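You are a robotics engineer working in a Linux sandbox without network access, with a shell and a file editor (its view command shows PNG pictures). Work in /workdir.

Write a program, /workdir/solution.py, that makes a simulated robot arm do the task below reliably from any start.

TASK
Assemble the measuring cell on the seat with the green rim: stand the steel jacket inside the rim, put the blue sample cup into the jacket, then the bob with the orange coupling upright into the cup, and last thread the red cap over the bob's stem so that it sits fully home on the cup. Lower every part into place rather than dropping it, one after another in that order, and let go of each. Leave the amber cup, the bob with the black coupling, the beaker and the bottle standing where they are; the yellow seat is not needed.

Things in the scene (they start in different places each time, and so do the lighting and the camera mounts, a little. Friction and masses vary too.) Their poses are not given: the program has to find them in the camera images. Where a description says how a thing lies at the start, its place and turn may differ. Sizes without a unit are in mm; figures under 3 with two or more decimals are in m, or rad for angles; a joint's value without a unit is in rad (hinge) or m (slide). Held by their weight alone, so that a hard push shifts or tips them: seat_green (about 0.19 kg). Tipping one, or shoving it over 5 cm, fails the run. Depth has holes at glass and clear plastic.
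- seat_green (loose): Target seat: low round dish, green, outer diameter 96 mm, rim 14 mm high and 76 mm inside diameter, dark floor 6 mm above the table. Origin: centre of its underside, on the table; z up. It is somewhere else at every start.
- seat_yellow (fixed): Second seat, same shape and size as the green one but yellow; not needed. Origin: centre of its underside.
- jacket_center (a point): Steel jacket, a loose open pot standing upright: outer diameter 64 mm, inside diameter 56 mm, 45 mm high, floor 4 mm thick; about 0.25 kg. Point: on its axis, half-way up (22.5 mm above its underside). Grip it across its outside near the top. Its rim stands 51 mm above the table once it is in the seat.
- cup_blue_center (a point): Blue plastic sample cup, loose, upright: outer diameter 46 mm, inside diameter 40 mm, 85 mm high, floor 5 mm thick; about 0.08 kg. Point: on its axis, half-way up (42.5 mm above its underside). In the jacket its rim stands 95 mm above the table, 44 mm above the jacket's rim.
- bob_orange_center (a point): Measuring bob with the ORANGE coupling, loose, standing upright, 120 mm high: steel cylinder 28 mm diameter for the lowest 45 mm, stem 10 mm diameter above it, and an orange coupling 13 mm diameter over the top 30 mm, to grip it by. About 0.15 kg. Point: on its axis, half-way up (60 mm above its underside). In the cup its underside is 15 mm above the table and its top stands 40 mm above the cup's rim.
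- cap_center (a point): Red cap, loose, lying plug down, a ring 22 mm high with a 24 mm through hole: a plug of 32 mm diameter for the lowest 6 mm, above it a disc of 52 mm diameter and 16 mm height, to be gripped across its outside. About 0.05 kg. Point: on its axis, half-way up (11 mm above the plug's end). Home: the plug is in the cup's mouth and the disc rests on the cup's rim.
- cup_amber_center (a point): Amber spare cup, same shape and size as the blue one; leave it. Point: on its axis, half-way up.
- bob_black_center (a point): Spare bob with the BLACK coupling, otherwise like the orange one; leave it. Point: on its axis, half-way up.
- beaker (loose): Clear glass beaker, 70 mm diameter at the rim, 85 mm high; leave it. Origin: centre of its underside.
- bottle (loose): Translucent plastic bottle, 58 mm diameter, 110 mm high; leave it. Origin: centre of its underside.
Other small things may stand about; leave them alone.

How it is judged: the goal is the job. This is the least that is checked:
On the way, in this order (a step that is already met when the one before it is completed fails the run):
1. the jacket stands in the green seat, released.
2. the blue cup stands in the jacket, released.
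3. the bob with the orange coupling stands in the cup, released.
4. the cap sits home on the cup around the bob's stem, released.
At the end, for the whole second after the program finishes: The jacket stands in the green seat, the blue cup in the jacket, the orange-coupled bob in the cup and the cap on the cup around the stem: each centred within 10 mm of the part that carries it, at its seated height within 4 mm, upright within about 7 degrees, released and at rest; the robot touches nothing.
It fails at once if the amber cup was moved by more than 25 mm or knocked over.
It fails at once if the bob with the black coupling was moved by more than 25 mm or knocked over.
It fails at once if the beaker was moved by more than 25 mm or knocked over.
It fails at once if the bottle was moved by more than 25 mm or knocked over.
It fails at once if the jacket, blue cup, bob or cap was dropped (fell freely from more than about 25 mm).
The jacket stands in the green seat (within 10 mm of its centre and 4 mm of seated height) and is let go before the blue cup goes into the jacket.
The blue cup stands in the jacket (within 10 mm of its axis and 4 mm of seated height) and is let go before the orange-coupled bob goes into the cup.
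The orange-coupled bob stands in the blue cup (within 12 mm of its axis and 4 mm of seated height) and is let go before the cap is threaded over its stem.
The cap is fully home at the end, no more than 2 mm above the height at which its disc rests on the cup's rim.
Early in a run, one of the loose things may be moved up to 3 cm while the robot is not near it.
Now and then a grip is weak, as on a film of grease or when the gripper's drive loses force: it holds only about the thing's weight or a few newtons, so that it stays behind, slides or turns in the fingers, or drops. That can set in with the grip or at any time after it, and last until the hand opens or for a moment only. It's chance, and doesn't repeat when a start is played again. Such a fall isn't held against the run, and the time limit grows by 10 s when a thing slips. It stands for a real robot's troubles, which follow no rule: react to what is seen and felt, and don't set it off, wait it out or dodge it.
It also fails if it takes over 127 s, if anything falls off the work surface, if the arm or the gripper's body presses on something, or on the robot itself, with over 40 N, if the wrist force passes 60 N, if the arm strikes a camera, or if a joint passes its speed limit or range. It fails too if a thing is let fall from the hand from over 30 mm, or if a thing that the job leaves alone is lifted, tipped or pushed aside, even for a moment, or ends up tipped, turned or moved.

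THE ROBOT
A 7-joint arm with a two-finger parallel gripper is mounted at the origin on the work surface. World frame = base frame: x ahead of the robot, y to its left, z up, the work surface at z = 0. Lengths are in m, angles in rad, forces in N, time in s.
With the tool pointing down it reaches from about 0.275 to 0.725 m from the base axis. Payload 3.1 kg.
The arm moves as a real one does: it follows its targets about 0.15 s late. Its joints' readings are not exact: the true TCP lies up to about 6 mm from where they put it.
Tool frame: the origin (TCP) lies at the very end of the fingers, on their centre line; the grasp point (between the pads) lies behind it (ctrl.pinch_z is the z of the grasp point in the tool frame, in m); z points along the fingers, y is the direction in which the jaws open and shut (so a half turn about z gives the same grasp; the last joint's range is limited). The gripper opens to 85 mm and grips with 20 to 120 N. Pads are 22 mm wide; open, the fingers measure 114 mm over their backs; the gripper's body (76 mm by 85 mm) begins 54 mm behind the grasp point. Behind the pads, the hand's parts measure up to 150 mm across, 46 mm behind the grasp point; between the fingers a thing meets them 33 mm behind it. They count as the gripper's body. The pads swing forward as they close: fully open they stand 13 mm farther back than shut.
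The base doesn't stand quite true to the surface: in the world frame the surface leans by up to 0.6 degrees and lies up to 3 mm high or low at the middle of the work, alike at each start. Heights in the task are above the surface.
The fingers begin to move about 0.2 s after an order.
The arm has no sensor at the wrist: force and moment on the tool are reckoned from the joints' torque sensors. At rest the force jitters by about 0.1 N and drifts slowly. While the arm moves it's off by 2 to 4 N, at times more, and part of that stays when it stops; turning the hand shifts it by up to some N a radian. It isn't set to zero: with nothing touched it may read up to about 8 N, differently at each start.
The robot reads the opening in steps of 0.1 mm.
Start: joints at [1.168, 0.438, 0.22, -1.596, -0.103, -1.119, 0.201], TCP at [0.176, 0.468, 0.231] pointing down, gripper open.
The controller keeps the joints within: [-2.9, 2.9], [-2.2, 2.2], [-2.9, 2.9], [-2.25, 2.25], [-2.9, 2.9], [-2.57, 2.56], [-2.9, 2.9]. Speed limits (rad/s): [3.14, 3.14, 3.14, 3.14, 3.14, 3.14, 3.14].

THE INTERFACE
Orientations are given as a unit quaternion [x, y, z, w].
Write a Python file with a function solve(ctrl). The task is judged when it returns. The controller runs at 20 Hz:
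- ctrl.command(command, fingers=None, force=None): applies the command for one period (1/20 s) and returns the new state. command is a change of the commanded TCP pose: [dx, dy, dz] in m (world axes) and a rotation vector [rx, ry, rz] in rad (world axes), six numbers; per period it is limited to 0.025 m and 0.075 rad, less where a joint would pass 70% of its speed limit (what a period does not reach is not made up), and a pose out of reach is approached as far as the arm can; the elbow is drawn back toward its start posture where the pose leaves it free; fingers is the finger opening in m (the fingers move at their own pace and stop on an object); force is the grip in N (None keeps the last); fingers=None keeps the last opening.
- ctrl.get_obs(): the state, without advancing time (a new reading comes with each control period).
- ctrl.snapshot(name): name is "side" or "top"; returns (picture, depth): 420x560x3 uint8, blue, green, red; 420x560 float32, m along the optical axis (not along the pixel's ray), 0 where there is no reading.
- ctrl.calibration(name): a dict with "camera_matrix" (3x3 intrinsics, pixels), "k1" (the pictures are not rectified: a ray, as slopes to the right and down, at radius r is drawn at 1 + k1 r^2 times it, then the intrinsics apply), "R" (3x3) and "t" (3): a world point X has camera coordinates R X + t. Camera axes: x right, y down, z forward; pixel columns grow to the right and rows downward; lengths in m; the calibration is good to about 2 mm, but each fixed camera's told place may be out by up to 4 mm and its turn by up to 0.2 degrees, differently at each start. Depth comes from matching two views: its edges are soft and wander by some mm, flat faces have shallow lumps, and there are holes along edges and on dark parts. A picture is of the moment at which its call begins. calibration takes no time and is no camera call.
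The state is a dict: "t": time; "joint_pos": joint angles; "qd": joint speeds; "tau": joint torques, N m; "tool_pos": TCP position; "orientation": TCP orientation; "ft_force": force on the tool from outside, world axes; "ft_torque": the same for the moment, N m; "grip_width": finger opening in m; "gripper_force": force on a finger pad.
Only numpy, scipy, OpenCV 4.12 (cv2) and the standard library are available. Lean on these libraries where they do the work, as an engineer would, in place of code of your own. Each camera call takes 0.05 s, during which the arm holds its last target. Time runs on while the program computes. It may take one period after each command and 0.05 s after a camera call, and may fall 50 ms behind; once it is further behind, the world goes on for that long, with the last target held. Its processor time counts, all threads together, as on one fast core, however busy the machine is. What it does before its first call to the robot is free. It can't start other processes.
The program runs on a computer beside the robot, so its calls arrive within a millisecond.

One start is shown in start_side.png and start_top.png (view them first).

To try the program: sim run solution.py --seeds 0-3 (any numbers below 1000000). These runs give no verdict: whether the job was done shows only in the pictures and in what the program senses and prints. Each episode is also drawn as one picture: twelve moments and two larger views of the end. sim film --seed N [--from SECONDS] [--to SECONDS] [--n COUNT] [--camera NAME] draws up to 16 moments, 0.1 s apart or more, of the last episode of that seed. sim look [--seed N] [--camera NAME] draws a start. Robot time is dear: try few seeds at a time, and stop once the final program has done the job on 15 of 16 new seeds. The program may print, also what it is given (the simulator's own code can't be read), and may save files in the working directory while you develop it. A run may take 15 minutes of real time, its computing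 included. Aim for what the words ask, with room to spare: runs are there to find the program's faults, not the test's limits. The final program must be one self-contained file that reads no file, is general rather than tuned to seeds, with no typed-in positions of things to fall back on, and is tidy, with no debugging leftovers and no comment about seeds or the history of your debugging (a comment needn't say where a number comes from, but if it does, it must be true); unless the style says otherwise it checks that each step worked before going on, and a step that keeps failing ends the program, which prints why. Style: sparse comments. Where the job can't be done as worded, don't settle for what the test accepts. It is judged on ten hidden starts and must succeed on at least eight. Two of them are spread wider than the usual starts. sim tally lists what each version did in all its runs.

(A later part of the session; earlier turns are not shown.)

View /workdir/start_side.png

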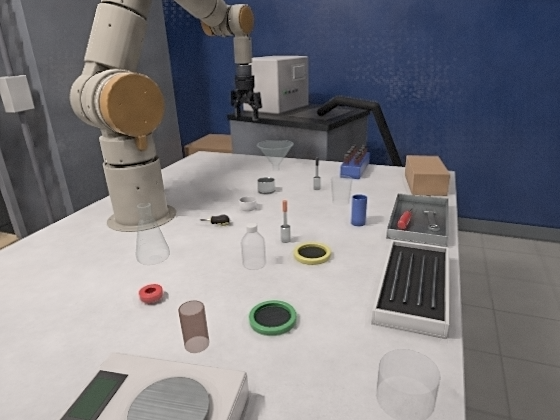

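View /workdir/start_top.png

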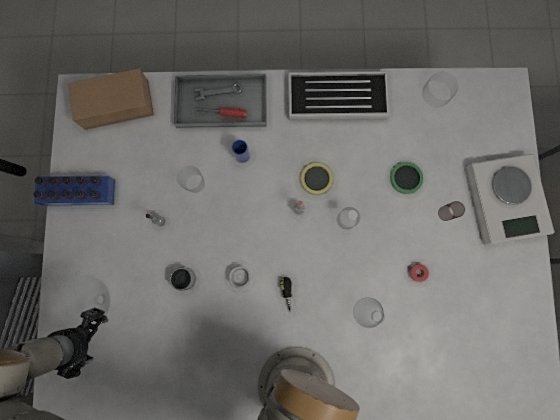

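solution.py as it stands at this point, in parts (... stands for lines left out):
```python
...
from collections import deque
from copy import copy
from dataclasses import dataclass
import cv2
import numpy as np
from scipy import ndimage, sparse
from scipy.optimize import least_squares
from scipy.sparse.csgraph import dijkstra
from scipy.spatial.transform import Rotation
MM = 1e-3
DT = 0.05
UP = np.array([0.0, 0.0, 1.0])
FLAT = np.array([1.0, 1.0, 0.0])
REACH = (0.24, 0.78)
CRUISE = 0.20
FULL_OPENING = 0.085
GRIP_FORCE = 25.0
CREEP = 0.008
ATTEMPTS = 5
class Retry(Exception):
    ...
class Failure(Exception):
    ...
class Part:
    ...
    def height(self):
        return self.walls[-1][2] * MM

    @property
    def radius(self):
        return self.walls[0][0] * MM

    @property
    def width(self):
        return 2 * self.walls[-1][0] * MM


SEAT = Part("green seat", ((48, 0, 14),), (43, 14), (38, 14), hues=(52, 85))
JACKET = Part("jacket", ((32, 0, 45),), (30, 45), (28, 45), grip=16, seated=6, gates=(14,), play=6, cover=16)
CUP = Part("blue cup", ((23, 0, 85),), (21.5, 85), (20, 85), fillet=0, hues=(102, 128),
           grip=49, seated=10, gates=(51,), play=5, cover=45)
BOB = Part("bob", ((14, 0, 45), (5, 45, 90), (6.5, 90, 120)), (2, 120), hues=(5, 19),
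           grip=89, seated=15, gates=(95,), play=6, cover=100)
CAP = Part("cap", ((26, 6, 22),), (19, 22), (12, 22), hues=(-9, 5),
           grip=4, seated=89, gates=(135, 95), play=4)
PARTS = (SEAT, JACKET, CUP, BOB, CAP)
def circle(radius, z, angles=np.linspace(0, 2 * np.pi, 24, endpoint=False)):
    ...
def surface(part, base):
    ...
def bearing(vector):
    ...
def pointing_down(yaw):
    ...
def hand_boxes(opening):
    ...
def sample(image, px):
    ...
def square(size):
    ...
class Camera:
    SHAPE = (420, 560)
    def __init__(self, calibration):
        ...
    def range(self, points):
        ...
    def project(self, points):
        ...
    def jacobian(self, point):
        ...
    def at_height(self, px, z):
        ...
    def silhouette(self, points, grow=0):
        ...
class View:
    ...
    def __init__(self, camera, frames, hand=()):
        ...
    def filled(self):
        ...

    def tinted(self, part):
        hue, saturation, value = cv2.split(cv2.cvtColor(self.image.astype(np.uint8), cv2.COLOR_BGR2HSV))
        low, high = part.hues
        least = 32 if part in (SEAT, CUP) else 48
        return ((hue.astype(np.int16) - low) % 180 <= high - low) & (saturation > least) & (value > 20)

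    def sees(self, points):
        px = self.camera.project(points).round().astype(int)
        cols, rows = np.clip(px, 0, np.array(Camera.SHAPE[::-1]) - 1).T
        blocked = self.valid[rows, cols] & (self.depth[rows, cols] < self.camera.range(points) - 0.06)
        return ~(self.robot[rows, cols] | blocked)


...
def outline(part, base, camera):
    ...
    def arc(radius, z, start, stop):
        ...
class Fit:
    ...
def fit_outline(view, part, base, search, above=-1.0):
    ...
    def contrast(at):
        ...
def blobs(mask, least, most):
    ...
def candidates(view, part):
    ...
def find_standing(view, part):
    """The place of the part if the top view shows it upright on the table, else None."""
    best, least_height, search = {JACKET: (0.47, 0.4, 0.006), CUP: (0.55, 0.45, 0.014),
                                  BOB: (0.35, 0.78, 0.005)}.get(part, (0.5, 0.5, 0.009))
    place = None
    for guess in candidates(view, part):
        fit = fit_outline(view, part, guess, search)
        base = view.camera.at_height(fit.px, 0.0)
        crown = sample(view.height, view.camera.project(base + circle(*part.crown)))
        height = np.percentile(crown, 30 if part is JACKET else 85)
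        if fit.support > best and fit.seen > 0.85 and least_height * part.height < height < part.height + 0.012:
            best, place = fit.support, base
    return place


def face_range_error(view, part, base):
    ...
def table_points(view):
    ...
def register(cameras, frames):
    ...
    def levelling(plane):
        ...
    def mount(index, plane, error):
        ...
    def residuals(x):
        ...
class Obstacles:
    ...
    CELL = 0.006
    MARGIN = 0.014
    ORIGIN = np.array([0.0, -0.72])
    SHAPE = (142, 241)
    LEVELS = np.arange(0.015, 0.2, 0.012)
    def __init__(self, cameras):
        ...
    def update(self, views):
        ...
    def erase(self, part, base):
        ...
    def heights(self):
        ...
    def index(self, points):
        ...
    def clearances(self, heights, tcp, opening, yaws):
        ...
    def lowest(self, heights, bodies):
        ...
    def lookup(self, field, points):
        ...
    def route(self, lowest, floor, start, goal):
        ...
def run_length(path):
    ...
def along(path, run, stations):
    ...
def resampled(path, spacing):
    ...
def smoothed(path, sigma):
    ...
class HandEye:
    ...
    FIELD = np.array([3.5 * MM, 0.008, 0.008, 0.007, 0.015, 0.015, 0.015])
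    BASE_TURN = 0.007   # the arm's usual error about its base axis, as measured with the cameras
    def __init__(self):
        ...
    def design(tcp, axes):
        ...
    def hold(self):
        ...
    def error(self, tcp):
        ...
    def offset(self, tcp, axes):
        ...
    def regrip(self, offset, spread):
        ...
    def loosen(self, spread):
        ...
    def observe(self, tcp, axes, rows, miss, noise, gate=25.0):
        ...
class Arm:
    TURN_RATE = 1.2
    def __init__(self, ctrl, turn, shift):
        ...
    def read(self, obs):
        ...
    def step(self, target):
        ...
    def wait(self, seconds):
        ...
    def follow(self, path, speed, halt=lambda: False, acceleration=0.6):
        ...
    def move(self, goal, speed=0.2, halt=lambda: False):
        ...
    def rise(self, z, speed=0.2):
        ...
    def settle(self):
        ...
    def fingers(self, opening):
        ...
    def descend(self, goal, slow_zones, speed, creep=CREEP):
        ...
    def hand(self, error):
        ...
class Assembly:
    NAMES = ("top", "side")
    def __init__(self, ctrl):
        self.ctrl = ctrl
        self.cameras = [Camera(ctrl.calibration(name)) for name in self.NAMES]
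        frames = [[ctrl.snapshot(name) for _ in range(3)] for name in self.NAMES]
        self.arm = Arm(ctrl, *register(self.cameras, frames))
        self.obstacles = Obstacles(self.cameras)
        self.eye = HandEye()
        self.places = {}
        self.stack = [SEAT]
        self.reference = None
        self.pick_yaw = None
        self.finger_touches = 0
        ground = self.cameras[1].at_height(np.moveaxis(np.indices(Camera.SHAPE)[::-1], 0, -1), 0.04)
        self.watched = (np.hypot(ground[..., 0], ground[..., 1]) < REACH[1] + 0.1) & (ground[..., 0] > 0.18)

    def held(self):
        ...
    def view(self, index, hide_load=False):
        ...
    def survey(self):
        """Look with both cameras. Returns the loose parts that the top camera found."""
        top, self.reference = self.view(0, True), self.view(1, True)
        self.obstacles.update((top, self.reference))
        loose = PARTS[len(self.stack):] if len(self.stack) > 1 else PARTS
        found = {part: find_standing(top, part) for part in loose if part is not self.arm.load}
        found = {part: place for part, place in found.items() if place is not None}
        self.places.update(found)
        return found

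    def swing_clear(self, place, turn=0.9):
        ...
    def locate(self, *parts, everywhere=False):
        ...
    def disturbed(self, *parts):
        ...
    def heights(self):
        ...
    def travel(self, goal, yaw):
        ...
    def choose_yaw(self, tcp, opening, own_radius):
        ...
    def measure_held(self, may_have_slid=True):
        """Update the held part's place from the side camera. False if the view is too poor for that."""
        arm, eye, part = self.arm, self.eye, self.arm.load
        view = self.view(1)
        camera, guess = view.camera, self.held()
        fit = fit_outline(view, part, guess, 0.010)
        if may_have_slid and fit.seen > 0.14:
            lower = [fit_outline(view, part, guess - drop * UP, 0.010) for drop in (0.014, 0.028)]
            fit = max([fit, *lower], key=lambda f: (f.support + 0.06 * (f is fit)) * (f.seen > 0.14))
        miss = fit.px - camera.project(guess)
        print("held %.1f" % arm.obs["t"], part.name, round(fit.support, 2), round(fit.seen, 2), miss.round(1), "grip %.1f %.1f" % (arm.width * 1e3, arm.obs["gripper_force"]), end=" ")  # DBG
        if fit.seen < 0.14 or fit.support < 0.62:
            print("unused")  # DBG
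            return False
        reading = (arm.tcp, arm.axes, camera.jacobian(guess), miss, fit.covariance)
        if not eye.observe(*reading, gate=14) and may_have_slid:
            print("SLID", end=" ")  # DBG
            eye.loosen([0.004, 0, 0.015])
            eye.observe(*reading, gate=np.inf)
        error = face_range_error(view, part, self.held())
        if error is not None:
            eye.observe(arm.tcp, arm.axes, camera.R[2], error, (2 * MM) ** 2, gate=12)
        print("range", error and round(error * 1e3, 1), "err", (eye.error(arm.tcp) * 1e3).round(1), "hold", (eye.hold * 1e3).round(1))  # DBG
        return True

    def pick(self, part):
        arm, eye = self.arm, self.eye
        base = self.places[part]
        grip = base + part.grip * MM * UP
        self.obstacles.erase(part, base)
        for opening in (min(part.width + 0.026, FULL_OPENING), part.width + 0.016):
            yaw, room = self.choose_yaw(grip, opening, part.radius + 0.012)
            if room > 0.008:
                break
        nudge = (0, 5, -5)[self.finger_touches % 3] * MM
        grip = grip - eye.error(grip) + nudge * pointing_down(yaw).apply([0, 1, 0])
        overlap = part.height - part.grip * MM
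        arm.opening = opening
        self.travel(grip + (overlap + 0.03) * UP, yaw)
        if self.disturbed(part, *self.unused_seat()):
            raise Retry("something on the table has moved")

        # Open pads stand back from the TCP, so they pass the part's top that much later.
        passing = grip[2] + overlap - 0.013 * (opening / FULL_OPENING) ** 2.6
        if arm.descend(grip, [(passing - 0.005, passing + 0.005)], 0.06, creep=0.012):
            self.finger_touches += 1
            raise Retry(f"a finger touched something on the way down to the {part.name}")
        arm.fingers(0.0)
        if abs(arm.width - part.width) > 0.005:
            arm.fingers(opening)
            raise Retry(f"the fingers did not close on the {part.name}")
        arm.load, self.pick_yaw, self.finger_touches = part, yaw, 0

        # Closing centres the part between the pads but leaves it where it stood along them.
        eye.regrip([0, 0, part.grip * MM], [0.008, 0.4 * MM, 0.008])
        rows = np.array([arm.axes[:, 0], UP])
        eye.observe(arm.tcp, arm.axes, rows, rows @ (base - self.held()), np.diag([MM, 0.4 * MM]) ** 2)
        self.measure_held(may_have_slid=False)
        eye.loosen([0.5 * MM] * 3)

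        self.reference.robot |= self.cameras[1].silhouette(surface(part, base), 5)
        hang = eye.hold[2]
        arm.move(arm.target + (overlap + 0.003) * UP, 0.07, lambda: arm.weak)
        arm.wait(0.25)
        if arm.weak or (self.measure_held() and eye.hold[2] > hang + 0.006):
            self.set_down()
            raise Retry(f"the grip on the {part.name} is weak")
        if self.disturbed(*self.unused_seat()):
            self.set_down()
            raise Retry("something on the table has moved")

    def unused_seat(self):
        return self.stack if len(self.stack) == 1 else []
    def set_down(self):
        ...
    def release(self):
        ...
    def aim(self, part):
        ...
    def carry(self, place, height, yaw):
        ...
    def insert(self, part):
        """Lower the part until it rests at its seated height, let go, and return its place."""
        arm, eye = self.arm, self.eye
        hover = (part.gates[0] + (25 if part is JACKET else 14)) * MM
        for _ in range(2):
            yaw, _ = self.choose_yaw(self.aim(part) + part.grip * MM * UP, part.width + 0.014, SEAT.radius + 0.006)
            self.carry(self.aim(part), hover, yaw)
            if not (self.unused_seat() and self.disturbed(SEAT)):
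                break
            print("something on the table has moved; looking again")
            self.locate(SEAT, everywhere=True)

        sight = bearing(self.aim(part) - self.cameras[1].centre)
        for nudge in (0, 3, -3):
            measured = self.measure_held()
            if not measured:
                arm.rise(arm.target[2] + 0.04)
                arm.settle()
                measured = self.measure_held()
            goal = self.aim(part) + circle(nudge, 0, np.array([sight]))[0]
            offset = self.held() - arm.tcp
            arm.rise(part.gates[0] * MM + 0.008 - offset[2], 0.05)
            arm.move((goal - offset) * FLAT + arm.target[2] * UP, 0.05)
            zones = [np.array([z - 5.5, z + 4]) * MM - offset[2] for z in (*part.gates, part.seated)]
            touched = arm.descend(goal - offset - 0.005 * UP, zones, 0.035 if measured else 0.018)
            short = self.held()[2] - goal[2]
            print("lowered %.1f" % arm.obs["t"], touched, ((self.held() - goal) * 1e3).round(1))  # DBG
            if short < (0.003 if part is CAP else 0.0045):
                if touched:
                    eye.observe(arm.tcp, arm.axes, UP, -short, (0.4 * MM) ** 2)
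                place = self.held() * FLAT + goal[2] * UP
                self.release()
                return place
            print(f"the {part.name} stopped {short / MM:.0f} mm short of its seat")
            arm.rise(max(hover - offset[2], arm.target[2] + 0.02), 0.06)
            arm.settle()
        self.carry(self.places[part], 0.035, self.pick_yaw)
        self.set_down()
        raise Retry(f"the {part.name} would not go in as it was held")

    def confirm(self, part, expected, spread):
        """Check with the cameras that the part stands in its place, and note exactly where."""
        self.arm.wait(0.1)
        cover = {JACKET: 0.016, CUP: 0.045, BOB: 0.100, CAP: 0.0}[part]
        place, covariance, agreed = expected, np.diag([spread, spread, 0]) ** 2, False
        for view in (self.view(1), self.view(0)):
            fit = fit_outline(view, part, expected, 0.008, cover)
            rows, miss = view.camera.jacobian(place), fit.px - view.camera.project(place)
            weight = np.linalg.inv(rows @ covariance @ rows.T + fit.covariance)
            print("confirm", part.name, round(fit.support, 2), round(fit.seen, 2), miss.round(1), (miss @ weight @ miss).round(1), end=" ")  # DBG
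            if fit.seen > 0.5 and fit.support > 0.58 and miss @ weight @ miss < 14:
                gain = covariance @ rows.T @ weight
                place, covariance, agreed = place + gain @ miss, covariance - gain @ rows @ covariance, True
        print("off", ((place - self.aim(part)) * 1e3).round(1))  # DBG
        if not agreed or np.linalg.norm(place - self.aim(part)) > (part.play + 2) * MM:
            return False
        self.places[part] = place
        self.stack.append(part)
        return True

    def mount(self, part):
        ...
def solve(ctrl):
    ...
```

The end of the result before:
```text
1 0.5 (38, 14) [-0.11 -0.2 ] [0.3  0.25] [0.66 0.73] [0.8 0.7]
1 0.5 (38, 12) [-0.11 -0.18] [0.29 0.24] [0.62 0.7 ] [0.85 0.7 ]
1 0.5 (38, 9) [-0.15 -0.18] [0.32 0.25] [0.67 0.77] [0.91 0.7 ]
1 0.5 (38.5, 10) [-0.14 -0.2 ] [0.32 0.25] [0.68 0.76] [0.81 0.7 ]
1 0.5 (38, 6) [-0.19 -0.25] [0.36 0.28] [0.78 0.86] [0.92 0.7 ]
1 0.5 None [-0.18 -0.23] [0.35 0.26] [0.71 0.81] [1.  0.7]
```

```bash
cd /workdir; python3 - <<'E'
s=open('solution.py').read()
def rep(a,b):
    global s
    assert s.count(a)==1,a
    s=s.replace(a,b)
def block(a,b,new):
    global s
    i=s.index(a);j=s.index(b,i)
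    s=s[:i]+new+s[j:]
rep("(43, 14), (38, 14), hues","(43, 14), (38, 12), hues")
rep("""    for guess in candidates(view, part):
        fit = fit_outline(view, part, guess, search)
""","""    edges = view.greenness() if part is SEAT else view
    for guess in candidates(view, part):
        fit = fit_outline(edges, part, guess, search)
""")
rep("    def sees(self",'''    def greenness(self):
        """The same view showing only how green things are, which shadows hardly change."""
        view = copy(self)
        view.image = cv2.transform(self.image, np.tile([-1.5, 3.0, -1.5], (3, 1)))
        return view

    def sees(self''')
rep("        self.pick_yaw = None\n","        self.pick_yaw = None\n        self.let_go = None\n")
rep("""        found = {part: place for part, place in found.items() if place is not None}
        self.places.update(found)
        return found
""","""        found = {part: place for part, place in found.items() if place is not None and self.plausible(top, part, place)}
        self.places.update(found)
        if self.let_go:
            self.observe_placed(top, self.stack[-1])
        return found

    def plausible(self, top, part, place):
        \"\"\"A find far from the last known place counts only if that place can be seen.\"\"\"
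        last = self.places.get(part, place)
        return np.linalg.norm(place - last) < 0.05 or top.sees(surface(part, last)).mean() > 0.8
""")
rep("""            raise Retry("something on the table has moved")

        # Open""","""            raise Retry("something on the table has moved")
        if self.let_go:
            self.observe_placed(self.view(0), self.stack[-1])

        # Open""")
rep("arm.load, self.pick_yaw, self.finger_touches = part, yaw, 0","arm.load, self.pick_yaw, self.let_go, self.finger_touches = part, yaw, None, 0")
rep("        reading = (arm.tcp, arm.axes, camera.jacobian(guess), miss, fit.covariance)\n",
    "        reading = (arm.tcp, arm.axes, camera.jacobian(guess), miss, fit.covariance + np.diag([0, 0.35]) ** 2)\n")
rep("seated height, let go, and return its place.","seated height, and let go.")
rep("for nudge in (0, 3, -3):","for nudge in (0, 4, -4):")
block("                if touched:\n","            print(f\"the {part.name} stopped",'''                eye.loosen([0.5 * MM, 0.3 * MM, 0.5 * MM] if touched else [1.5 * MM, 0.5 * MM, 0.02])
                eye.observe(arm.tcp, arm.axes, UP, -short, (0.5 * MM) ** 2, gate=np.inf)
                self.let_go = arm.tcp, arm.axes
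                self.release()
                return
''')
block("    def confirm(","def solve",'''    def observe_placed(self, view, part):
        """Measure the part last let go, which also shows the arm's error there. True if it is seen in place."""
        camera, place = view.camera, self.let_go[0] + self.eye.offset(*self.let_go)
        fit = fit_outline(view, part, place, 0.008, part.cover * MM)
        miss = fit.px - camera.project(place)
        seen = fit.seen > 0.75 and fit.support > 0.55
        seen = seen and self.eye.observe(*self.let_go, camera.jacobian(place), miss, 1.5 * fit.covariance, gate=20)
        self.places[part] = (self.let_go[0] + self.eye.offset(*self.let_go)) * FLAT + part.seated * MM * UP
        print("placed", "top" if camera is self.cameras[0] else "side", part.name, round(fit.support, 2), round(fit.seen, 2), miss.round(1), seen, "off", ((self.places[part] - self.places[PARTS[PARTS.index(part) - 1]])[:2] * 1e3).round(1), "err", (self.eye.error(place) * 1e3).round(1))  # DBG
        return seen

    def confirm(self, part):
        """Check that the part stands in its place: from the side, or failing that from above."""
        aim = self.aim(part)
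        self.arm.wait(0.1)
        seen = self.let_go and self.observe_placed(self.view(1), part)
        if not seen:
            # It may have slipped in or settled anywhere within its play.
            self.let_go = aim, np.eye(3)
            self.eye.regrip(-self.eye.error(aim), [part.play * MM / 2] * 2 + [0])
            self.eye.observe(*self.let_go, UP, 0.0, (0.3 * MM) ** 2)
            self.swing_clear(aim)
            seen = any([self.observe_placed(self.view(i), part) for i in (0, 1)])
        if seen and np.linalg.norm((self.places[part] - aim) * FLAT) < (part.play + 2.5) * MM:
            self.stack.append(part)
            return True
        self.let_go = None
        del self.places[part]
        return False

    def mount(self, part):
        for attempt in range(ATTEMPTS):
            # With the arm over this part, the top camera might get no view of the last one placed.
            crowded = self.let_go and abs(bearing(self.places.get(part, UP)) - bearing(self.places[SEAT])) < 0.55
            try:
                self.locate(part, *self.unused_seat(), everywhere=attempt > 0 or crowded)
                self.pick(part)
                self.insert(part)
            except Retry as trouble:
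                print(f"{trouble}; looking again")
                self.arm.rise(CRUISE)
            if np.linalg.norm((self.arm.tcp - self.aim(part)) * FLAT) < 0.04:
                if self.confirm(part):
                    return
                print(f"the {part.name} is not seen in its place")
        raise Failure(f"the {part.name} was not in place after {ATTEMPTS} attempts")


''')
open('solution.py','w').write(s)
E
python3 t4.py | grep -v '^c[0-9_]'; python3 t4.py | grep -c MISS; sed -n '/^class Assembly/,$p' solution.py
```

```text
blue cup full 40 [0.03 0.09] [0.16 0.12] 
blue cup hi 40 [0.09 0.03] [0.18 0.13] 
blue cup lo 40 [-0.02  0.21] [0.18 0.17] 
blue cup pos 40 [485.56 -73.35] [ 99.38 256.26] (array([ 312., -400.]), array([701., 406.]))
blue cup range 27 [0.44] [1.24] 
bob full 40 [0.02 0.1 ] [0.18 0.32] 
bob guess 40 [0.69 0.17] [0.95 1.33] 
bob hi 40 [0.01 0.23] [0.22 0.8 ] 
bob lo 40 [0.02 0.11] [0.2  0.37] 
bob pos 40 [513.  154.5] [ 85.24 283.06] (array([ 315., -403.]), array([677., 499.]))
cap full 40 [-0.1   0.05] [0.16 0.13] 
cap hi 40 [-0.1  -0.04] [0.13 0.2 ] 
cap lo 39 [-0.11  0.17] [0.42 0.4 ] 
cap pos 40 [508.52  67.12] [ 90.75 282.04] (array([ 336., -429.]), array([700., 517.]))
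green seat full 39 [-0.11 -0.24] [0.16 0.22] 
green seat hi 40 [-0.03 -0.65] [0.24 0.92] 
green seat lo 40 [-0.06 -0.03] [0.19 0.18] 
green seat pos 40 [ 553.86 -160.81] [105.02 240.97] (array([ 288., -457.]), array([686., 413.]))
jacket full 40 [0.11 0.08] [0.16 0.18] 
jacket hi 40 [0.12 0.05] [0.14 0.22] 
jacket lo 40 [ 0.12 -0.21] [0.2  0.52] 
jacket pos 40 [522.52 -12.93] [ 98.88 251.57] (array([ 318., -453.]), array([696., 393.]))
jacket range 39 [0.72] [1.63] 
0
class Assembly:
    NAMES = ("top", "side")

    def __init__(self, ctrl):
        self.ctrl = ctrl
        self.cameras = [Camera(ctrl.calibration(name)) for name in self.NAMES]
        frames = [[ctrl.snapshot(name) for _ in range(3)] for name in self.NAMES]
        self.arm = Arm(ctrl, *register(self.cameras, frames))
        self.obstacles = Obstacles(self.cameras)
        self.eye = HandEye()
        self.places = {}
        self.stack = [SEAT]
        self.reference = None
        self.pick_yaw = None
        self.let_go = None
        self.finger_touches = 0
        ground = self.cameras[1].at_height(np.moveaxis(np.indices(Camera.SHAPE)[::-1], 0, -1), 0.04)
        self.watched = (np.hypot(ground[..., 0], ground[..., 1]) < REACH[1] + 0.1) & (ground[..., 0] > 0.18)

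    def held(self):
        return self.arm.tcp + self.eye.offset(self.arm.tcp, self.arm.axes)

    def view(self, index, hide_load=False):
        hidden = self.arm.hand(self.eye.error(self.arm.tcp))
        if hide_load and self.arm.load:
            hidden.append(self.held() + surface(self.arm.load, np.zeros(3)) * [1.3, 1.3, 1.2] - 0.008 * UP)
        return View(self.cameras[index], [self.ctrl.snapshot(self.NAMES[index]) for _ in range(2)], hidden)

    def survey(self):
        """Look with both cameras. Returns the loose parts that the top camera found."""
        top, self.reference = self.view(0, True), self.view(1, True)
        self.obstacles.update((top, self.reference))
        loose = PARTS[len(self.stack):] if len(self.stack) > 1 else PARTS
        found = {part: find_standing(top, part) for part in loose if part is not self.arm.load}
        found = {part: place for part, place in found.items() if place is not None and self.plausible(top, part, place)}
        self.places.update(found)
        if self.let_go:
            self.observe_placed(top, self.stack[-1])
        return found

    def plausible(self, top, part, place):
        """A find far from the last known place counts only if that place can be seen."""
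        last = self.places.get(part, place)
        return np.linalg.norm(place - last) < 0.05 or top.sees(surface(part, last)).mean() > 0.8

    def swing_clear(self, place, turn=0.9):
        """Swing the arm out of the top camera's view of `place`."""
        angle = bearing(place)
        angle = np.clip(angle + (turn if angle < 0.3 else -turn), -1.25, 1.25)
        goal = np.array([0.42 * np.cos(angle), 0.42 * np.sin(angle), 0.06 if self.arm.load else CRUISE])
        self.travel(goal, np.clip(self.arm.yaw, angle - 2.0, angle + 2.0))

    def locate(self, *parts, everywhere=False):
        """Find the parts from above. `everywhere` also looks at what the arm now hides."""
        missing = set(parts) - set(self.survey())
        start = self.arm.target
        for turn in (0.9, -0.9, 1.6):
            if missing or everywhere:
                self.swing_clear(start, turn)
                missing, everywhere = missing - set(self.survey()), False
        if missing:
            raise Failure(f"cannot see the {missing.pop().name} standing upright on the table")

    def disturbed(self, *parts):
        """Does the side camera show that one of the parts, or anything else, has moved since the survey?"""
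        old, new = copy(self.reference), self.view(1, True)
        old.robot = new.robot = old.robot | new.robot
        changed = self.watched & ~new.robot & (np.abs(old.filled() - new.filled()) > 0.03)
        moved = cv2.morphologyEx(changed.astype(np.uint8), cv2.MORPH_OPEN, square(3)).sum() > 40
        print("check %.1f" % self.arm.obs["t"], cv2.morphologyEx(changed.astype(np.uint8), cv2.MORPH_OPEN, square(3)).sum(), end=" ")  # DBG
        for part in parts:
            before, now = (fit_outline(view, part, self.places[part], 0.004) for view in (old, new))
            print(part.name, round(before.support, 2), round(now.support, 2), round(now.seen, 2), (now.px - before.px).round(1), end=" ")  # DBG
            shift = now.px - before.px
            shifted = shift @ np.linalg.solve(now.covariance + before.covariance, shift) > 16
            moved |= now.seen > 0.2 and (shifted or now.support < before.support - 0.2)
        print(moved)  # DBG
        return moved

    def heights(self):
        heights = self.obstacles.heights()
        for part in self.stack:
            if part in self.places:
                place = self.places[part]
                covered = np.linalg.norm(self.obstacles.xy - place[:2], axis=-1) < part.radius
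                heights[covered] = np.maximum(heights[covered], place[2] + part.height)
        return heights

    def travel(self, goal, yaw):
        """Loads go low and gently. One whose grip weakens is put down at the first free spot."""
        arm, load, obstacles = self.arm, self.arm.load, self.obstacles
        bodies = [(np.hypot(length, width), z) for length, width, z in hand_boxes(max(arm.width, arm.opening))]
        aside, _, hang = self.eye.hold
        if load:
            bodies.append((load.radius + abs(aside), -hang))
        lowest = obstacles.lowest(self.heights(), bodies)
        path = obstacles.route(lowest, hang + 0.028 if load else 0.16, np.r_[arm.target, arm.yaw], np.r_[goal, yaw])
        if not arm.follow(path, 0.17 if load else 0.36, lambda: arm.weak and obstacles.lookup(lowest, arm.target) < hang):
            self.set_down()
            raise Retry(f"the grip on the {load.name} went weak")
        arm.settle()

    def choose_yaw(self, tcp, opening, own_radius):
        """Room for the hand comes first, then jaws along the side camera's line of sight. Returns yaw and room."""
        yaws = bearing(tcp) + np.linspace(-2.1, 2.3, 89)
        others = np.linalg.norm(self.obstacles.xy - tcp[:2], axis=-1) > own_radius
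        room = self.obstacles.clearances(self.heights() * others, tcp, opening, yaws)
        askew = np.cos(yaws - bearing(tcp - self.cameras[1].centre)) ** 2
        best = (np.minimum(room, 0.018) - 0.006 * askew - 0.001 * np.abs(yaws - self.arm.yaw)).argmax()
        print("yaw", yaws[best].round(2), "room", room[best].round(3), "askew", askew[best].round(2))  # DBG
        return yaws[best], room[best]

    def measure_held(self, may_have_slid=True):
        """Update the held part's place from the side camera. False if the view is too poor for that."""
        arm, eye, part = self.arm, self.eye, self.arm.load
        view = self.view(1)
        camera, guess = view.camera, self.held()
        fit = fit_outline(view, part, guess, 0.010)
        if may_have_slid and fit.seen > 0.14:
            lower = [fit_outline(view, part, guess - drop * UP, 0.010) for drop in (0.014, 0.028)]
            fit = max([fit, *lower], key=lambda f: (f.support + 0.06 * (f is fit)) * (f.seen > 0.14))
        miss = fit.px - camera.project(guess)
        print("held %.1f" % arm.obs["t"], part.name, round(fit.support, 2), round(fit.seen, 2), miss.round(1), "grip %.1f %.1f" % (arm.width * 1e3, arm.obs["gripper_force"]), end=" ")  # DBG
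        if fit.seen < 0.14 or fit.support < 0.62:
            print("unused")  # DBG
            return False
        reading = (arm.tcp, arm.axes, camera.jacobian(guess), miss, fit.covariance + np.diag([0, 0.35]) ** 2)
        if not eye.observe(*reading, gate=14) and may_have_slid:
            print("SLID", end=" ")  # DBG
            eye.loosen([0.004, 0, 0.015])
            eye.observe(*reading, gate=np.inf)
        error = face_range_error(view, part, self.held())
        if error is not None:
            eye.observe(arm.tcp, arm.axes, camera.R[2], error, (2 * MM) ** 2, gate=12)
        print("range", error and round(error * 1e3, 1), "err", (eye.error(arm.tcp) * 1e3).round(1), "hold", (eye.hold * 1e3).round(1))  # DBG
        return True

    def pick(self, part):
        arm, eye = self.arm, self.eye
        base = self.places[part]
        grip = base + part.grip * MM * UP
        self.obstacles.erase(part, base)
        for opening in (min(part.width + 0.026, FULL_OPENING), part.width + 0.016):
            yaw, room = self.choose_yaw(grip, opening, part.radius + 0.012)
            if room > 0.008:
                break
        nudge = (0, 5, -5)[self.finger_touches % 3] * MM
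        grip = grip - eye.error(grip) + nudge * pointing_down(yaw).apply([0, 1, 0])
        overlap = part.height - part.grip * MM
        arm.opening = opening
        self.travel(grip + (overlap + 0.03) * UP, yaw)
        if self.disturbed(part, *self.unused_seat()):
            raise Retry("something on the table has moved")
        if self.let_go:
            self.observe_placed(self.view(0), self.stack[-1])

        # Open pads stand back from the TCP, so they pass the part's top that much later.
        passing = grip[2] + overlap - 0.013 * (opening / FULL_OPENING) ** 2.6
        if arm.descend(grip, [(passing - 0.005, passing + 0.005)], 0.06, creep=0.012):
            self.finger_touches += 1
            raise Retry(f"a finger touched something on the way down to the {part.name}")
        arm.fingers(0.0)
        if abs(arm.width - part.width) > 0.005:
            arm.fingers(opening)
            raise Retry(f"the fingers did not close on the {part.name}")
        arm.load, self.pick_yaw, self.let_go, self.finger_touches = part, yaw, None, 0

        # Closing centres the part between the pads but leaves it where it stood along them.
        eye.regrip([0, 0, part.grip * MM], [0.008, 0.4 * MM, 0.008])
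        rows = np.array([arm.axes[:, 0], UP])
        eye.observe(arm.tcp, arm.axes, rows, rows @ (base - self.held()), np.diag([MM, 0.4 * MM]) ** 2)
        self.measure_held(may_have_slid=False)
        eye.loosen([0.5 * MM] * 3)

        self.reference.robot |= self.cameras[1].silhouette(surface(part, base), 5)
        hang = eye.hold[2]
        arm.move(arm.target + (overlap + 0.003) * UP, 0.07, lambda: arm.weak)
        arm.wait(0.25)
        if arm.weak or (self.measure_held() and eye.hold[2] > hang + 0.006):
            self.set_down()
            raise Retry(f"the grip on the {part.name} is weak")
        if self.disturbed(*self.unused_seat()):
            self.set_down()
            raise Retry("something on the table has moved")

    def unused_seat(self):
        return self.stack if len(self.stack) == 1 else []

    def set_down(self):
        """Lower the load on to the table right here, not trusting how it hangs."""
        arm = self.arm
        rest = (arm.tcp - self.held())[2]
        arm.descend(arm.target * FLAT + (rest - 0.004) * UP, [(-np.inf, rest + 0.035)], 0.05, creep=0.014)
        self.release()

    def release(self):
        arm = self.arm
        part, arm.load = arm.load, None
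        arm.fingers(part.width + 0.014)
        arm.rise(CRUISE)

    def aim(self, part):
        """Where the part belongs. The cap has to suit both the cup and the bob."""
        if part is CAP:
            axis = 0.6 * self.places[CUP] + 0.4 * self.places[BOB]
        else:
            axis = self.places[self.stack[-1]]
        return axis * FLAT + part.seated * MM * UP

    def carry(self, place, height, yaw):
        self.travel(place * FLAT + height * UP - self.eye.offset(place, pointing_down(yaw).as_matrix()), yaw)

    def insert(self, part):
        """Lower the part until it rests at its seated height, and let go."""
        arm, eye = self.arm, self.eye
        hover = (part.gates[0] + (25 if part is JACKET else 14)) * MM
        for _ in range(2):
            yaw, _ = self.choose_yaw(self.aim(part) + part.grip * MM * UP, part.width + 0.014, SEAT.radius + 0.006)
            self.carry(self.aim(part), hover, yaw)
            if not (self.unused_seat() and self.disturbed(SEAT)):
                break
            print("something on the table has moved; looking again")
            self.locate(SEAT, everywhere=True)

        sight = bearing(self.aim(part) - self.cameras[1].centre)
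        for nudge in (0, 4, -4):
            measured = self.measure_held()
            if not measured:
                arm.rise(arm.target[2] + 0.04)
                arm.settle()
                measured = self.measure_held()
            goal = self.aim(part) + circle(nudge, 0, np.array([sight]))[0]
            offset = self.held() - arm.tcp
            arm.rise(part.gates[0] * MM + 0.008 - offset[2], 0.05)
            arm.move((goal - offset) * FLAT + arm.target[2] * UP, 0.05)
            zones = [np.array([z - 5.5, z + 4]) * MM - offset[2] for z in (*part.gates, part.seated)]
            touched = arm.descend(goal - offset - 0.005 * UP, zones, 0.035 if measured else 0.018)
            short = self.held()[2] - goal[2]
            print("lowered %.1f" % arm.obs["t"], touched, ((self.held() - goal) * 1e3).round(1))  # DBG
            if short < (0.003 if part is CAP else 0.0045):
                eye.loosen([0.5 * MM, 0.3 * MM, 0.5 * MM] if touched else [1.5 * MM, 0.5 * MM, 0.02])
                eye.observe(arm.tcp, arm.axes, UP, -short, (0.5 * MM) ** 2, gate=np.inf)
                self.let_go = arm.tcp, arm.axes
                self.release()
                return
            print(f"the {part.name} stopped {short / MM:.0f} mm short of its seat")
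            arm.rise(max(hover - offset[2], arm.target[2] + 0.02), 0.06)
            arm.settle()
        self.carry(self.places[part], 0.035, self.pick_yaw)
        self.set_down()
        raise Retry(f"the {part.name} would not go in as it was held")

    def observe_placed(self, view, part):
        """Measure the part last let go, which also shows the arm's error there. True if it is seen in place."""
        camera, place = view.camera, self.let_go[0] + self.eye.offset(*self.let_go)
        fit = fit_outline(view, part, place, 0.008, part.cover * MM)
        miss = fit.px - camera.project(place)
        seen = fit.seen > 0.75 and fit.support > 0.55
        seen = seen and self.eye.observe(*self.let_go, camera.jacobian(place), miss, 1.5 * fit.covariance, gate=20)
        self.places[part] = (self.let_go[0] + self.eye.offset(*self.let_go)) * FLAT + part.seated * MM * UP
        print("placed", "top" if camera is self.cameras[0] else "side", part.name, round(fit.support, 2), round(fit.seen, 2), miss.round(1), seen, "off", ((self.places[part] - self.places[PARTS[PARTS.index(part) - 1]])[:2] * 1e3).round(1), "err", (self.eye.error(place) * 1e3).round(1))  # DBG
        return seen

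    def confirm(self, part):
        """Check that the part stands in its place: from the side, or failing that from above."""
        aim = self.aim(part)
        self.arm.wait(0.1)
        seen = self.let_go and self.observe_placed(self.view(1), part)
        if not seen:
            # It may have slipped in or settled anywhere within its play.
            self.let_go = aim, np.eye(3)
            self.eye.regrip(-self.eye.error(aim), [part.play * MM / 2] * 2 + [0])
            self.eye.observe(*self.let_go, UP, 0.0, (0.3 * MM) ** 2)
            self.swing_clear(aim)
            seen = any([self.observe_placed(self.view(i), part) for i in (0, 1)])
        if seen and np.linalg.norm((self.places[part] - aim) * FLAT) < (part.play + 2.5) * MM:
            self.stack.append(part)
            return True
        self.let_go = None
        del self.places[part]
        return False

    def mount(self, part):
        for attempt in range(ATTEMPTS):
            # With the arm over this part, the top camera might get no view of the last one placed.
            crowded = self.let_go and abs(bearing(self.places.get(part, UP)) - bearing(self.places[SEAT])) < 0.55
            try:
                self.locate(part, *self.unused_seat(), everywhere=attempt > 0 or crowded)
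                self.pick(part)
                self.insert(part)
            except Retry as trouble:
                print(f"{trouble}; looking again")
                self.arm.rise(CRUISE)
            if np.linalg.norm((self.arm.tcp - self.aim(part)) * FLAT) < 0.04:
                if self.confirm(part):
                    return
                print(f"the {part.name} is not seen in its place")
        raise Failure(f"the {part.name} was not in place after {ATTEMPTS} attempts")


def solve(ctrl):
    try:
        job = Assembly(ctrl)
        for part in PARTS[1:]:
            job.mount(part)
            print(f"{part.name} in place")
        job.arm.wait(0.3)
    except Failure as reason:
        print(f"stopped: {reason}")
```

```bash
cd /workdir; python3 - <<'E'
s=open('solution.py').read()
def rep(a,b):
    global s
    assert s.count(a)==1,a
    s=s.replace(a,b)
rep("        self.pick_yaw = None\n        self.let_go = None\n","        self.picked_at = None   # place and yaw at which the load was picked\n        self.let_go = None      # TCP and tool axes when the last part was let go on the stack\n")
rep("        arm.load, self.pick_yaw, self.let_go, self.finger_touches = part, yaw, None, 0\n","        arm.load, self.picked_at = part, (self.places.pop(part), yaw)\n        self.let_go, self.finger_touches = None, 0\n")
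rep("self.carry(self.places[part], 0.035, self.pick_yaw)","self.carry(*self.picked_at, part.lift)")
rep("def carry(self, place, height, yaw):","def carry(self, place, yaw, height):")
rep("self.carry(self.aim(part), hover, yaw)","self.carry(self.aim(part), yaw, hover)")
rep("hang + 0.028 if load","hang + load.lift if load")
rep("arm.target + (overlap + 0.003) * UP","arm.target + part.lift * UP")
rep("""    @property
    def width(self):""","""    @property
    def lift(self):
        \"\"\"Carrying height: low, but such that a part sliding out is not dragged along by the fingers.\"\"\"
        return max(self.height - self.grip * MM + 0.002, 0.028)

    @property
    def width(self):""")
rep("""        seen = fit.seen > 0.75 and fit.support > 0.55
""","""        seen = fit.seen > 0.75 and fit.support > 0.55
        if part.hues:
            crown = camera.project(place + circle(*part.crown) - 0.005 * UP) + miss
            seen = seen and sample(view.tinted(part).astype(np.float32), crown).mean() > 0.35
            print("tint %.2f" % sample(view.tinted(part).astype(np.float32), crown).mean(), end=" ")  # DBG
""")
open('src.py','w').write(s)
E
cat > build.sh <<'E'
grep -v '# DBG$' src.py > solution.py; cat src.py rec.py > dev.py
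E
sh build.sh; sim run dev.py --seeds 10,12,14,15 > o.txt; grep -v '^    yaw\|^    check.*False' o.txt | cut -c1-150
```

```text
seed 10: ran (89.68 s, 1.48 s of it while the program computed)
  peaks (forces smoothed over 0.04 s; joint_speed as a share of its limit): {'wrist_N': 17.85, 'joint_speed': 0.34}
  printed:
    held 6.7 jacket 1.0 0.52 [ 0.2 -0.1] grip 61.9 29.5 range None err [-2.1  4.  -0.3] hold [ 0.1 -0.  17. ]
    held 7.6 jacket 0.98 0.55 [ 0.  -0.2] grip 61.9 29.2 range None err [-2.2  4.5 -0.3] hold [ 0.1 -0.  16.9]
    check 7.6 45 green seat 0.82 0.82 0.84 [-0.1 -0.1] True
    something on the table has moved; looking again
    held 20.9 jacket 0.99 0.53 [ 0.3 -0. ] grip 61.9 32.5 range None err [-2.2  4.3 -0.2] hold [-0.1  0.  15.7]
    held 21.8 jacket 0.95 0.52 [ 0.2 -0.2] grip 61.9 30.2 range None err [-2.3  4.7 -0.2] hold [ 0.2 -0.  15.6]
    held 23.9 jacket 0.71 0.22 [0.3 0.2] grip 61.9 30.2 range None err [-1.8  4.2 -0.9] hold [-0.5  0.  15.4]
    lowered 26.8 True [ 0.5  0.2 -0.9]
    placed side jacket 0.89 1.0 [-0.2 -0.2] True off [-0.   0.3] err [-2.5  4.1  0.2]
    jacket in place
    placed top jacket 0.96 0.72 [-0.2 -0. ] False off [-0.   0.3] err [-2.5  4.1  0.2]
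    placed top jacket 0.88 1.0 [-0.1  0.2] True off [-0.4  0.7] err [-3.1  4.3  0.1]
    held 35.1 blue cup 1.0 0.42 [-0.4 -0.4] grip 46.0 26.9 range 0.5 err [1.  4.1 0.1] hold [-0.  -0.  48.6]
    held 36.1 blue cup 1.0 0.47 [-0.  0.] grip 45.9 25.7 range 1.6 err [0.7 4.4 0. ] hold [-0.  -0.1 48.7]
    held 42.2 blue cup 0.65 0.51 [-1.   3.5] grip 45.9 25.8 range None err [-4.   3.2 -4. ] hold [-1.9 -0.  56.2]
    lowered 46.4 False [-0.  0. -5.]
    tint 0.42 placed side blue cup 0.75 1.0 [-0.6 -0.5] True off [-1.8  0.1] err [-3.9  3.9 -4. ]
    blue cup in place
    tint 0.95 placed top blue cup 0.72 0.42 [-1.1  0.7] False off [-1.8  0.1] err [-3.9  3.9 -4. ]
    tint 0.95 placed top blue cup 0.82 1.0 [-1.   0.4] True off [-2.5  2.2] err [-3.   6.1 -4.2]
    tint 0.55 placed top blue cup 0.71 0.22 [-0.2  0.5] False off [-2.5  2.2] err [-3.   6.1 -4.2]
    held 55.9 bob 0.89 0.63 [-0.   0.1] grip 11.9 25.8 range None err [-3.   6.7 -5.2] hold [-0.4  0.  89.3]
    held 56.8 bob 0.98 0.64 [-0. -0.] grip 11.9 25.5 range None err [-3.   6.8 -5.3] hold [-0.4 -0.  89.2]
    held 58.6 bob 0.82 0.66 [-0.4  1.3] grip 11.9 25.5 range None err [-3.   6.3 -4.7] hold [-0.9  0.  89.6]
    lowered 63.4 True [0.8 0.4 0.2]
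    tint 0.08 placed side bob 0.48 1.0 [-0.5 -0.7] False off [0.8 0.4] err [-3.   6.1 -4.1]
    tint 0.96 placed top bob 0.59 1.0 [-0.7 -0.3] True off [0.7 1.3] err [-2.6  6.4 -4.1]
    tint 0.34 placed side bob 0.6 1.0 [-0.5 -0.5] False off [0.7 1.3] err [-2.6  6.4 -4.1]
    bob in place
    tint 0.96 placed top bob 0.59 1.0 [-0.2 -0. ] True off [0.8 1.6] err [-2.5  6.5 -4.1]
    tint 0.90 placed top bob 0.59 1.0 [-0.2 -0. ] True off [0.8 1.7] err [-2.5  6.5 -4.1]
    tint 0.99 placed top bob 0.64 1.0 [-0.3 -0. ] True off [0.8 1.9] err [-2.5  6.5 -4.1]
    held 75.0 cap 1.0 0.2 [-0.5  0.1] grip 50.7 26.0 range None err [ 1.3  5.9 -0.7] hold [-0.4  0.   3.8]
    held 75.9 cap 1.0 0.19 [-0.2 -0.4] grip 50.7 26.1 range None err [ 1.2  6.3 -0.8] hold [-0.7 -0.   3.7]
    held 80.5 cap 0.96 0.31 [ 0.1 -1.3] grip 50.7 26.1 range None err [-2.5  6.8 -4.1] hold [-0.6 -0.   2.4]
    lowered 85.4 True [ 0.5 -0.2 -3.3]
    tint 1.00 placed side cap 0.78 1.0 [ 0.1 -0.1] True off [ 0.1 -1.5] err [-2.5  6.6 -3.9]
    cap in place
    end 87.1417 /workdir/data/r_758983.pkl
seed 12: ran (75.92 s, 1.62 s of it while the program computed)
  peaks (forces smoothed over 0.04 s; joint_speed as a share of its limit): {'wrist_N': 15.82, 'joint_speed': 0.57}
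  printed:
    check 4.5 282 jacket 0.93 0.94 0.81 [-0.  0.] green seat 0.81 0.81 1.0 [-0. -0.] True
    something on the table has moved; looking again
    held 14.8 jacket 0.96 0.54 [ 0.4 -0.3] grip 62.2 31.3 range None err [-1.1  5.8  0. ] hold [ 0.2 -0.  15.9]
    held 15.7 jacket 0.9 0.5 [ 0.2 -0.3] grip 62.2 29.1 range None err [-1.2  6.4  0. ] hold [ 0.4 -0.  15.8]
    held 17.6 jacket 0.8 0.55 [0.1 0.5] grip 62.2 29.1 range None err [-0.1  4.8  0.1] hold [ 0.7 -0.  16.5]
    lowered 20.2 True [ 1.5 -0.3  1.5]
    placed side jacket 0.69 1.0 [0.1 0.2] True off [1.5 0.1] err [-0.2  5.3  0.1]
    jacket in place
    placed top jacket 0.0 0.0 [0. 0.] False off [1.5 0.1] err [-0.2  5.3  0.1]
    placed top jacket 0.73 1.0 [-1.   0.4] True off [0.8 2.1] err [-0.7  7.1  0.2]
    held 27.7 blue cup 0.91 0.29 [-0.1 -0.1] grip 45.5 26.6 range None err [-3.7  6.3  2.8] hold [ 1.1 -0.  48.4]
    held 28.7 blue cup 0.98 0.34 [ 0.1 -0. ] grip 45.5 25.7 range None err [-3.6  6.2  2.8] hold [ 1.1  0.  48.4]
    held 33.1 blue cup 0.93 0.48 [ 0.3 -0.3] grip 45.5 25.7 range -0.1 err [-0.4  7.1  0.3] hold [ 1.7  0.  47.8]
    lowered 37.0 True [ 0.6 -0.1 -1.9]
    tint 0.99 placed side blue cup 0.85 1.0 [0.  0.1] True off [ 0.7 -0.4] err [-0.4  7.   0.8]
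    blue cup in place
    tint 0.00 placed top blue cup 0.0 0.0 [0. 0.] False off [ 0.7 -0.4] err [-0.4  7.   0.8]
    tint 0.97 placed top blue cup 0.67 1.0 [ 0.1 -0.4] True off [ 1.  -0.6] err [-0.1  6.9  0.8]
    tint 0.97 placed top blue cup 0.7 1.0 [ 0.1 -0.3] True off [ 1.2 -0.8] err [0.1 6.8 0.8]
    held 46.4 bob 0.53 0.45 [-2.7  2.3] grip 12.1 26.2 unused
    held 47.4 bob 0.83 0.55 [0.2 0. ] grip 12.1 25.9 range None err [-1.1  6.5  1. ] hold [ 0.1  0.  88.7]
    held 49.2 bob 0.87 0.64 [0.3 0.3] grip 12.1 25.9 range None err [0.6 6.8 0.4] hold [ 0.2  0.  88.7]
    lowered 54.0 True [ 0.3 -0.2 -0.4]
    tint 1.00 placed side bob 0.95 1.0 [-0.2  0.4] True off [ 0.1 -0.3] err [0.1 6.8 0.9]
    bob in place
    tint 0.00 placed top bob 0.0 0.0 [0. 0.] False off [ 0.1 -0.3] err [0.1 6.8 0.9]
    tint 0.94 placed top bob 0.75 1.0 [-0.2  0.4] True off [ 0.  -0.1] err [0.1 6.9 0.9]
    tint 0.97 placed top bob 0.8 1.0 [-0.2  0.4] True off [-0.1  0. ] err [0.  6.9 0.9]
    held 63.8 cap 1.0 0.23 [-0.3  0.1] grip 51.4 26.9 range None err [ 1.6  5.9 -0.7] hold [0.3 0.  3.8]
    held 64.7 cap 0.94 0.2 [-0.6 -0.2] grip 51.4 26.2 range None err [ 1.6  6.1 -0.7] hold [-0.2 -0.   3.8]
    held 67.2 cap 1.0 0.39 [0.3 0.8] grip 51.4 26.2 range None err [0.6 7.  0.2] hold [0.3 0.1 4.6]
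    lowered 71.4 True [0.1 0.3 0.5]
    tint 0.89 placed side cap 0.82 1.0 [0.1 0.2] True off [0.3 0.3] err [0.4 6.9 0.5]
    cap in place
    end 73.1667 /workdir/data/r_400431.pkl
seed 14: ran (74.31 s, 1.36 s of it while the program computed)
  peaks (forces smoothed over 0.04 s; joint_speed as a share of its limit): {'wrist_N': 19.05, 'joint_speed': 0.35}
  printed:
    check 4.6 66 jacket 0.95 0.88 0.84 [-0.1 -0. ] green seat 0.82 0.8 1.0 [0. 0.] True
    something on the table has moved; looking again
    held 13.2 jacket 0.89 0.48 [-0.   0.2] grip 61.9 29.9 range None err [ 0.9  2.5 -0.1] hold [-0.3  0.  16.3]
    held 14.1 jacket 0.86 0.5 [ 0.2 -0.2] grip 61.9 28.9 range None err [ 0.8  2.8 -0.1] hold [-0.1 -0.  16.2]
    held 17.9 jacket 0.88 0.52 [-0.5  0.9] grip 61.9 28.9 range None err [-3.2  1.9 -2.1] hold [-0.3  0.  16.7]
    lowered 21.1 True [ 0.7  0.1 -2. ]
    placed side jacket 0.88 1.0 [ 0.1 -0.3] True off [ 1.1 -0.6] err [-2.9  1.2 -0.7]
    jacket in place
    placed top jacket 0.84 0.45 [-0.9  0.1] False off [ 1.1 -0.6] err [-3.   1.2 -0.7]
    placed top jacket 0.83 1.0 [-0.5  0.6] True off [0.1 1. ] err [-3.7  2.8 -0.8]
    placed top jacket 0.96 0.47 [0.7 0.2] False off [0.1 1. ] err [-3.7  2.8 -0.8]
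    held 30.9 blue cup 0.86 0.49 [ 0.1 -0.3] grip 46.2 25.7 range None err [-2.   4.8 -0.5] hold [-0.2 -0.  49.3]
    held 31.9 blue cup 0.97 0.49 [ 0.3 -0.1] grip 46.2 25.8 range None err [-1.8  4.8 -0.6] hold [ 0.3 -0.  49.3]
    held 34.2 blue cup 0.91 0.5 [0.1 0.5] grip 46.2 25.8 range None err [-3.2  3.  -1.4] hold [ 0.6  0.  49.8]
    lowered 38.2 True [ 0.6  0.3 -2. ]
    tint 0.93 placed side blue cup 0.84 1.0 [ 0.4 -0. ] True off [1.2 0.2] err [-3.4  2.8 -0.5]
    blue cup in place
    tint 0.87 placed top blue cup 0.0 0.0 [0. 0.] False off [1.2 0.2] err [-3.4  2.8 -0.5]
    tint 1.00 placed top blue cup 0.83 1.0 [-0.6 -0.2] True off [1.3 1.2] err [-2.9  3.6 -0.5]
    held 44.9 bob 0.87 0.62 [0.1 0.1] grip 12.1 26.9 range None err [-0.   4.7 -0.5] hold [-0.5 -0.  89.2]
    held 45.9 bob 0.94 0.64 [ 0. -0.] grip 12.1 26.7 range None err [ 0.   4.7 -0.6] hold [-0.5 -0.  89.2]
    held 49.0 bob 0.74 0.66 [-0.2  1.4] grip 12.1 26.7 range None err [-3.1  3.4 -1.4] hold [-0.5  0.  89.3]
    lowered 53.9 True [ 0.3  0.1 -0.4]
    tint 1.00 placed side bob 0.78 1.0 [-0.4 -0.2] True off [-0.2 -0. ] err [-3.3  3.4 -0.5]
    bob in place
    tint 0.64 placed top bob 0.0 0.0 [0. 0.] False off [-0.2 -0. ] err [-3.3  3.4 -0.5]
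    tint 0.00 placed top bob 0.64 1.0 [-1.4 -1. ] False off [-0.2 -0. ] err [-3.3  3.4 -0.5]
    held 60.7 cap 1.0 0.27 [-0.2 -0.1] grip 50.7 26.1 range None err [1.6 4.5 0.2] hold [-0.5 -0.   4.4]
    held 61.6 cap 0.96 0.31 [-0. -0.] grip 50.7 26.1 range None err [1.6 4.5 0.1] hold [-0.5 -0.   4.4]
    held 65.6 cap 0.94 0.38 [ 0.7 -0.1] grip 50.7 26.1 range None err [-2.8  3.5 -1. ] hold [0.3 0.  4.3]
    lowered 70.1 True [-0.4  0.7 -0.6]
    tint 0.99 placed side cap 0.87 1.0 [-0.2  0. ] True off [-0.5  0.6] err [-3.1  3.4 -0.7]
    cap in place
    end 71.8167 /workdir/data/r_509420.pkl
seed 15: ran (75.98 s, 1.38 s of it while the program computed)
  peaks (forces smoothed over 0.04 s; joint_speed as a share of its limit): {'wrist_N': 18.73, 'joint_speed': 0.48}
  printed:
    check 4.3 0 jacket 0.91 0.93 0.82 [ 0. -0.] green seat 0.88 0.23 0.99 [-1.7  1.3] True
    something on the table has moved; looking again
    held 13.3 jacket 0.8 0.52 [ 0.3 -0.2] grip 63.7 29.2 range None err [-0.4  4.3 -0.3] hold [-0.1 -0.  17.4]
    held 14.2 jacket 0.77 0.54 [ 0.2 -0.3] grip 63.7 28.4 range None err [-0.6  4.7 -0.3] hold [ 0.1 -0.  17.3]
    held 16.6 jacket 0.95 0.14 [-0.1 -1.6] grip 63.7 28.4 range -3.6 err [1.3 5.2 1.5] hold [-0.2 -0.1 16.9]
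    lowered 19.4 True [ 0.3 -0.2  2.5]
    placed side jacket 0.72 0.9 [-0.   0.4] True off [ 0.8 -0.6] err [ 1.4  4.8 -0.2]
    jacket in place
    placed top jacket 0.0 0.0 [0. 0.] False off [ 0.8 -0.6] err [ 1.4  4.9 -0.2]
    placed top jacket 0.82 1.0 [-0.4  0.2] True off [0.5 0.2] err [ 1.5  5.6 -0.3]
    held 26.9 blue cup 1.0 0.43 [-0.2  0.1] grip 44.7 25.9 range None err [-1.8  3.  -0.5] hold [ 1.1  0.  49.9]
    held 27.9 blue cup 1.0 0.49 [-0.2  0. ] grip 44.7 25.9 range None err [-1.8  2.9 -0.5] hold [ 0.8  0.  49.9]
    held 31.9 blue cup 0.98 0.45 [0.1 1.1] grip 44.7 25.9 range 0.9 err [ 2.1  5.5 -1. ] hold [ 0.7  0.  51.5]
    lowered 35.9 True [ 0.3 -0.2 -1.4]
    tint 1.00 placed side blue cup 0.94 1.0 [ 0.  -0.2] True off [ 0.2 -0.1] err [ 1.8  5.6 -0.7]
    blue cup in place
    tint 0.00 placed top blue cup 0.0 0.0 [0. 0.] False off [ 0.2 -0.1] err [ 1.8  5.6 -0.7]
    tint 0.98 placed top blue cup 0.72 1.0 [ 0.3 -0.3] True off [ 0.5 -0.5] err [ 2.4  5.4 -0.7]
    tint 0.98 placed top blue cup 0.7 1.0 [ 0.  -0.2] True off [ 0.6 -0.6] err [ 2.5  5.4 -0.7]
    held 45.7 bob 0.86 0.63 [-0.   0.1] grip 12.1 26.0 range None err [ 3.7  3.3 -0.6] hold [-0.3  0.  90.1]
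    held 46.6 bob 0.73 0.63 [0.2 0. ] grip 12.1 25.5 range None err [ 3.7  3.4 -0.6] hold [-0.1 -0.  90.1]
    held 49.5 bob 0.84 0.65 [0.2 0.3] grip 12.1 25.5 range None err [ 2.7  5.3 -0.9] hold [ 0.3  0.  90.2]
    lowered 54.4 True [0.3 0.  0.2]
    tint 1.00 placed side bob 0.79 1.0 [-0.3  0. ] True off [-0.2 -0.1] err [ 2.5  5.4 -0.9]
    bob in place
    tint 0.00 placed top bob 0.0 0.0 [0. 0.] False off [-0.2 -0.1] err [ 2.5  5.4 -0.9]
    tint 0.06 placed top bob 0.68 1.0 [-0.2  0.1] False off [-0.2 -0.1] err [ 2.5  5.4 -0.9]
    tint 0.39 placed top bob 0.59 1.0 [-0.  -0.2] True off [-0.2 -0.1] err [ 2.4  5.4 -0.9]
    held 63.5 cap 0.96 0.27 [0.2 0.3] grip 51.1 26.1 range None err [ 0.6  5.7 -1.3] hold [-0.3  0.   5.4]
    held 64.4 cap 0.97 0.35 [ 0.2 -0.1] grip 51.1 26.2 range None err [ 0.6  5.8 -1.3] hold [-0.   0.   5.3]
    held 67.1 cap 1.0 0.36 [-0. -0.] grip 51.0 26.2 range None err [ 2.7  5.4 -1. ] hold [-0.1  0.   5.3]
    lowered 71.7 True [ 0.1 -0.1 -0.3]
    tint 0.92 placed side cap 0.82 1.0 [0. 0.] True off [ 0.2 -0.2] err [ 2.6  5.3 -1. ]
    cap in place
    end 73.45 /workdir/data/r_459404.pkl
seed 10 drawn, picture: /workdir/pics/film_62_10.png
seed 12 drawn, picture: /workdir/pics/film_62_12.png
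seed 14 drawn, picture: /workdir/pics/film_62_14.png
seed 15 drawn, picture: /workdir/pics/film_62_15.png
4 run
```

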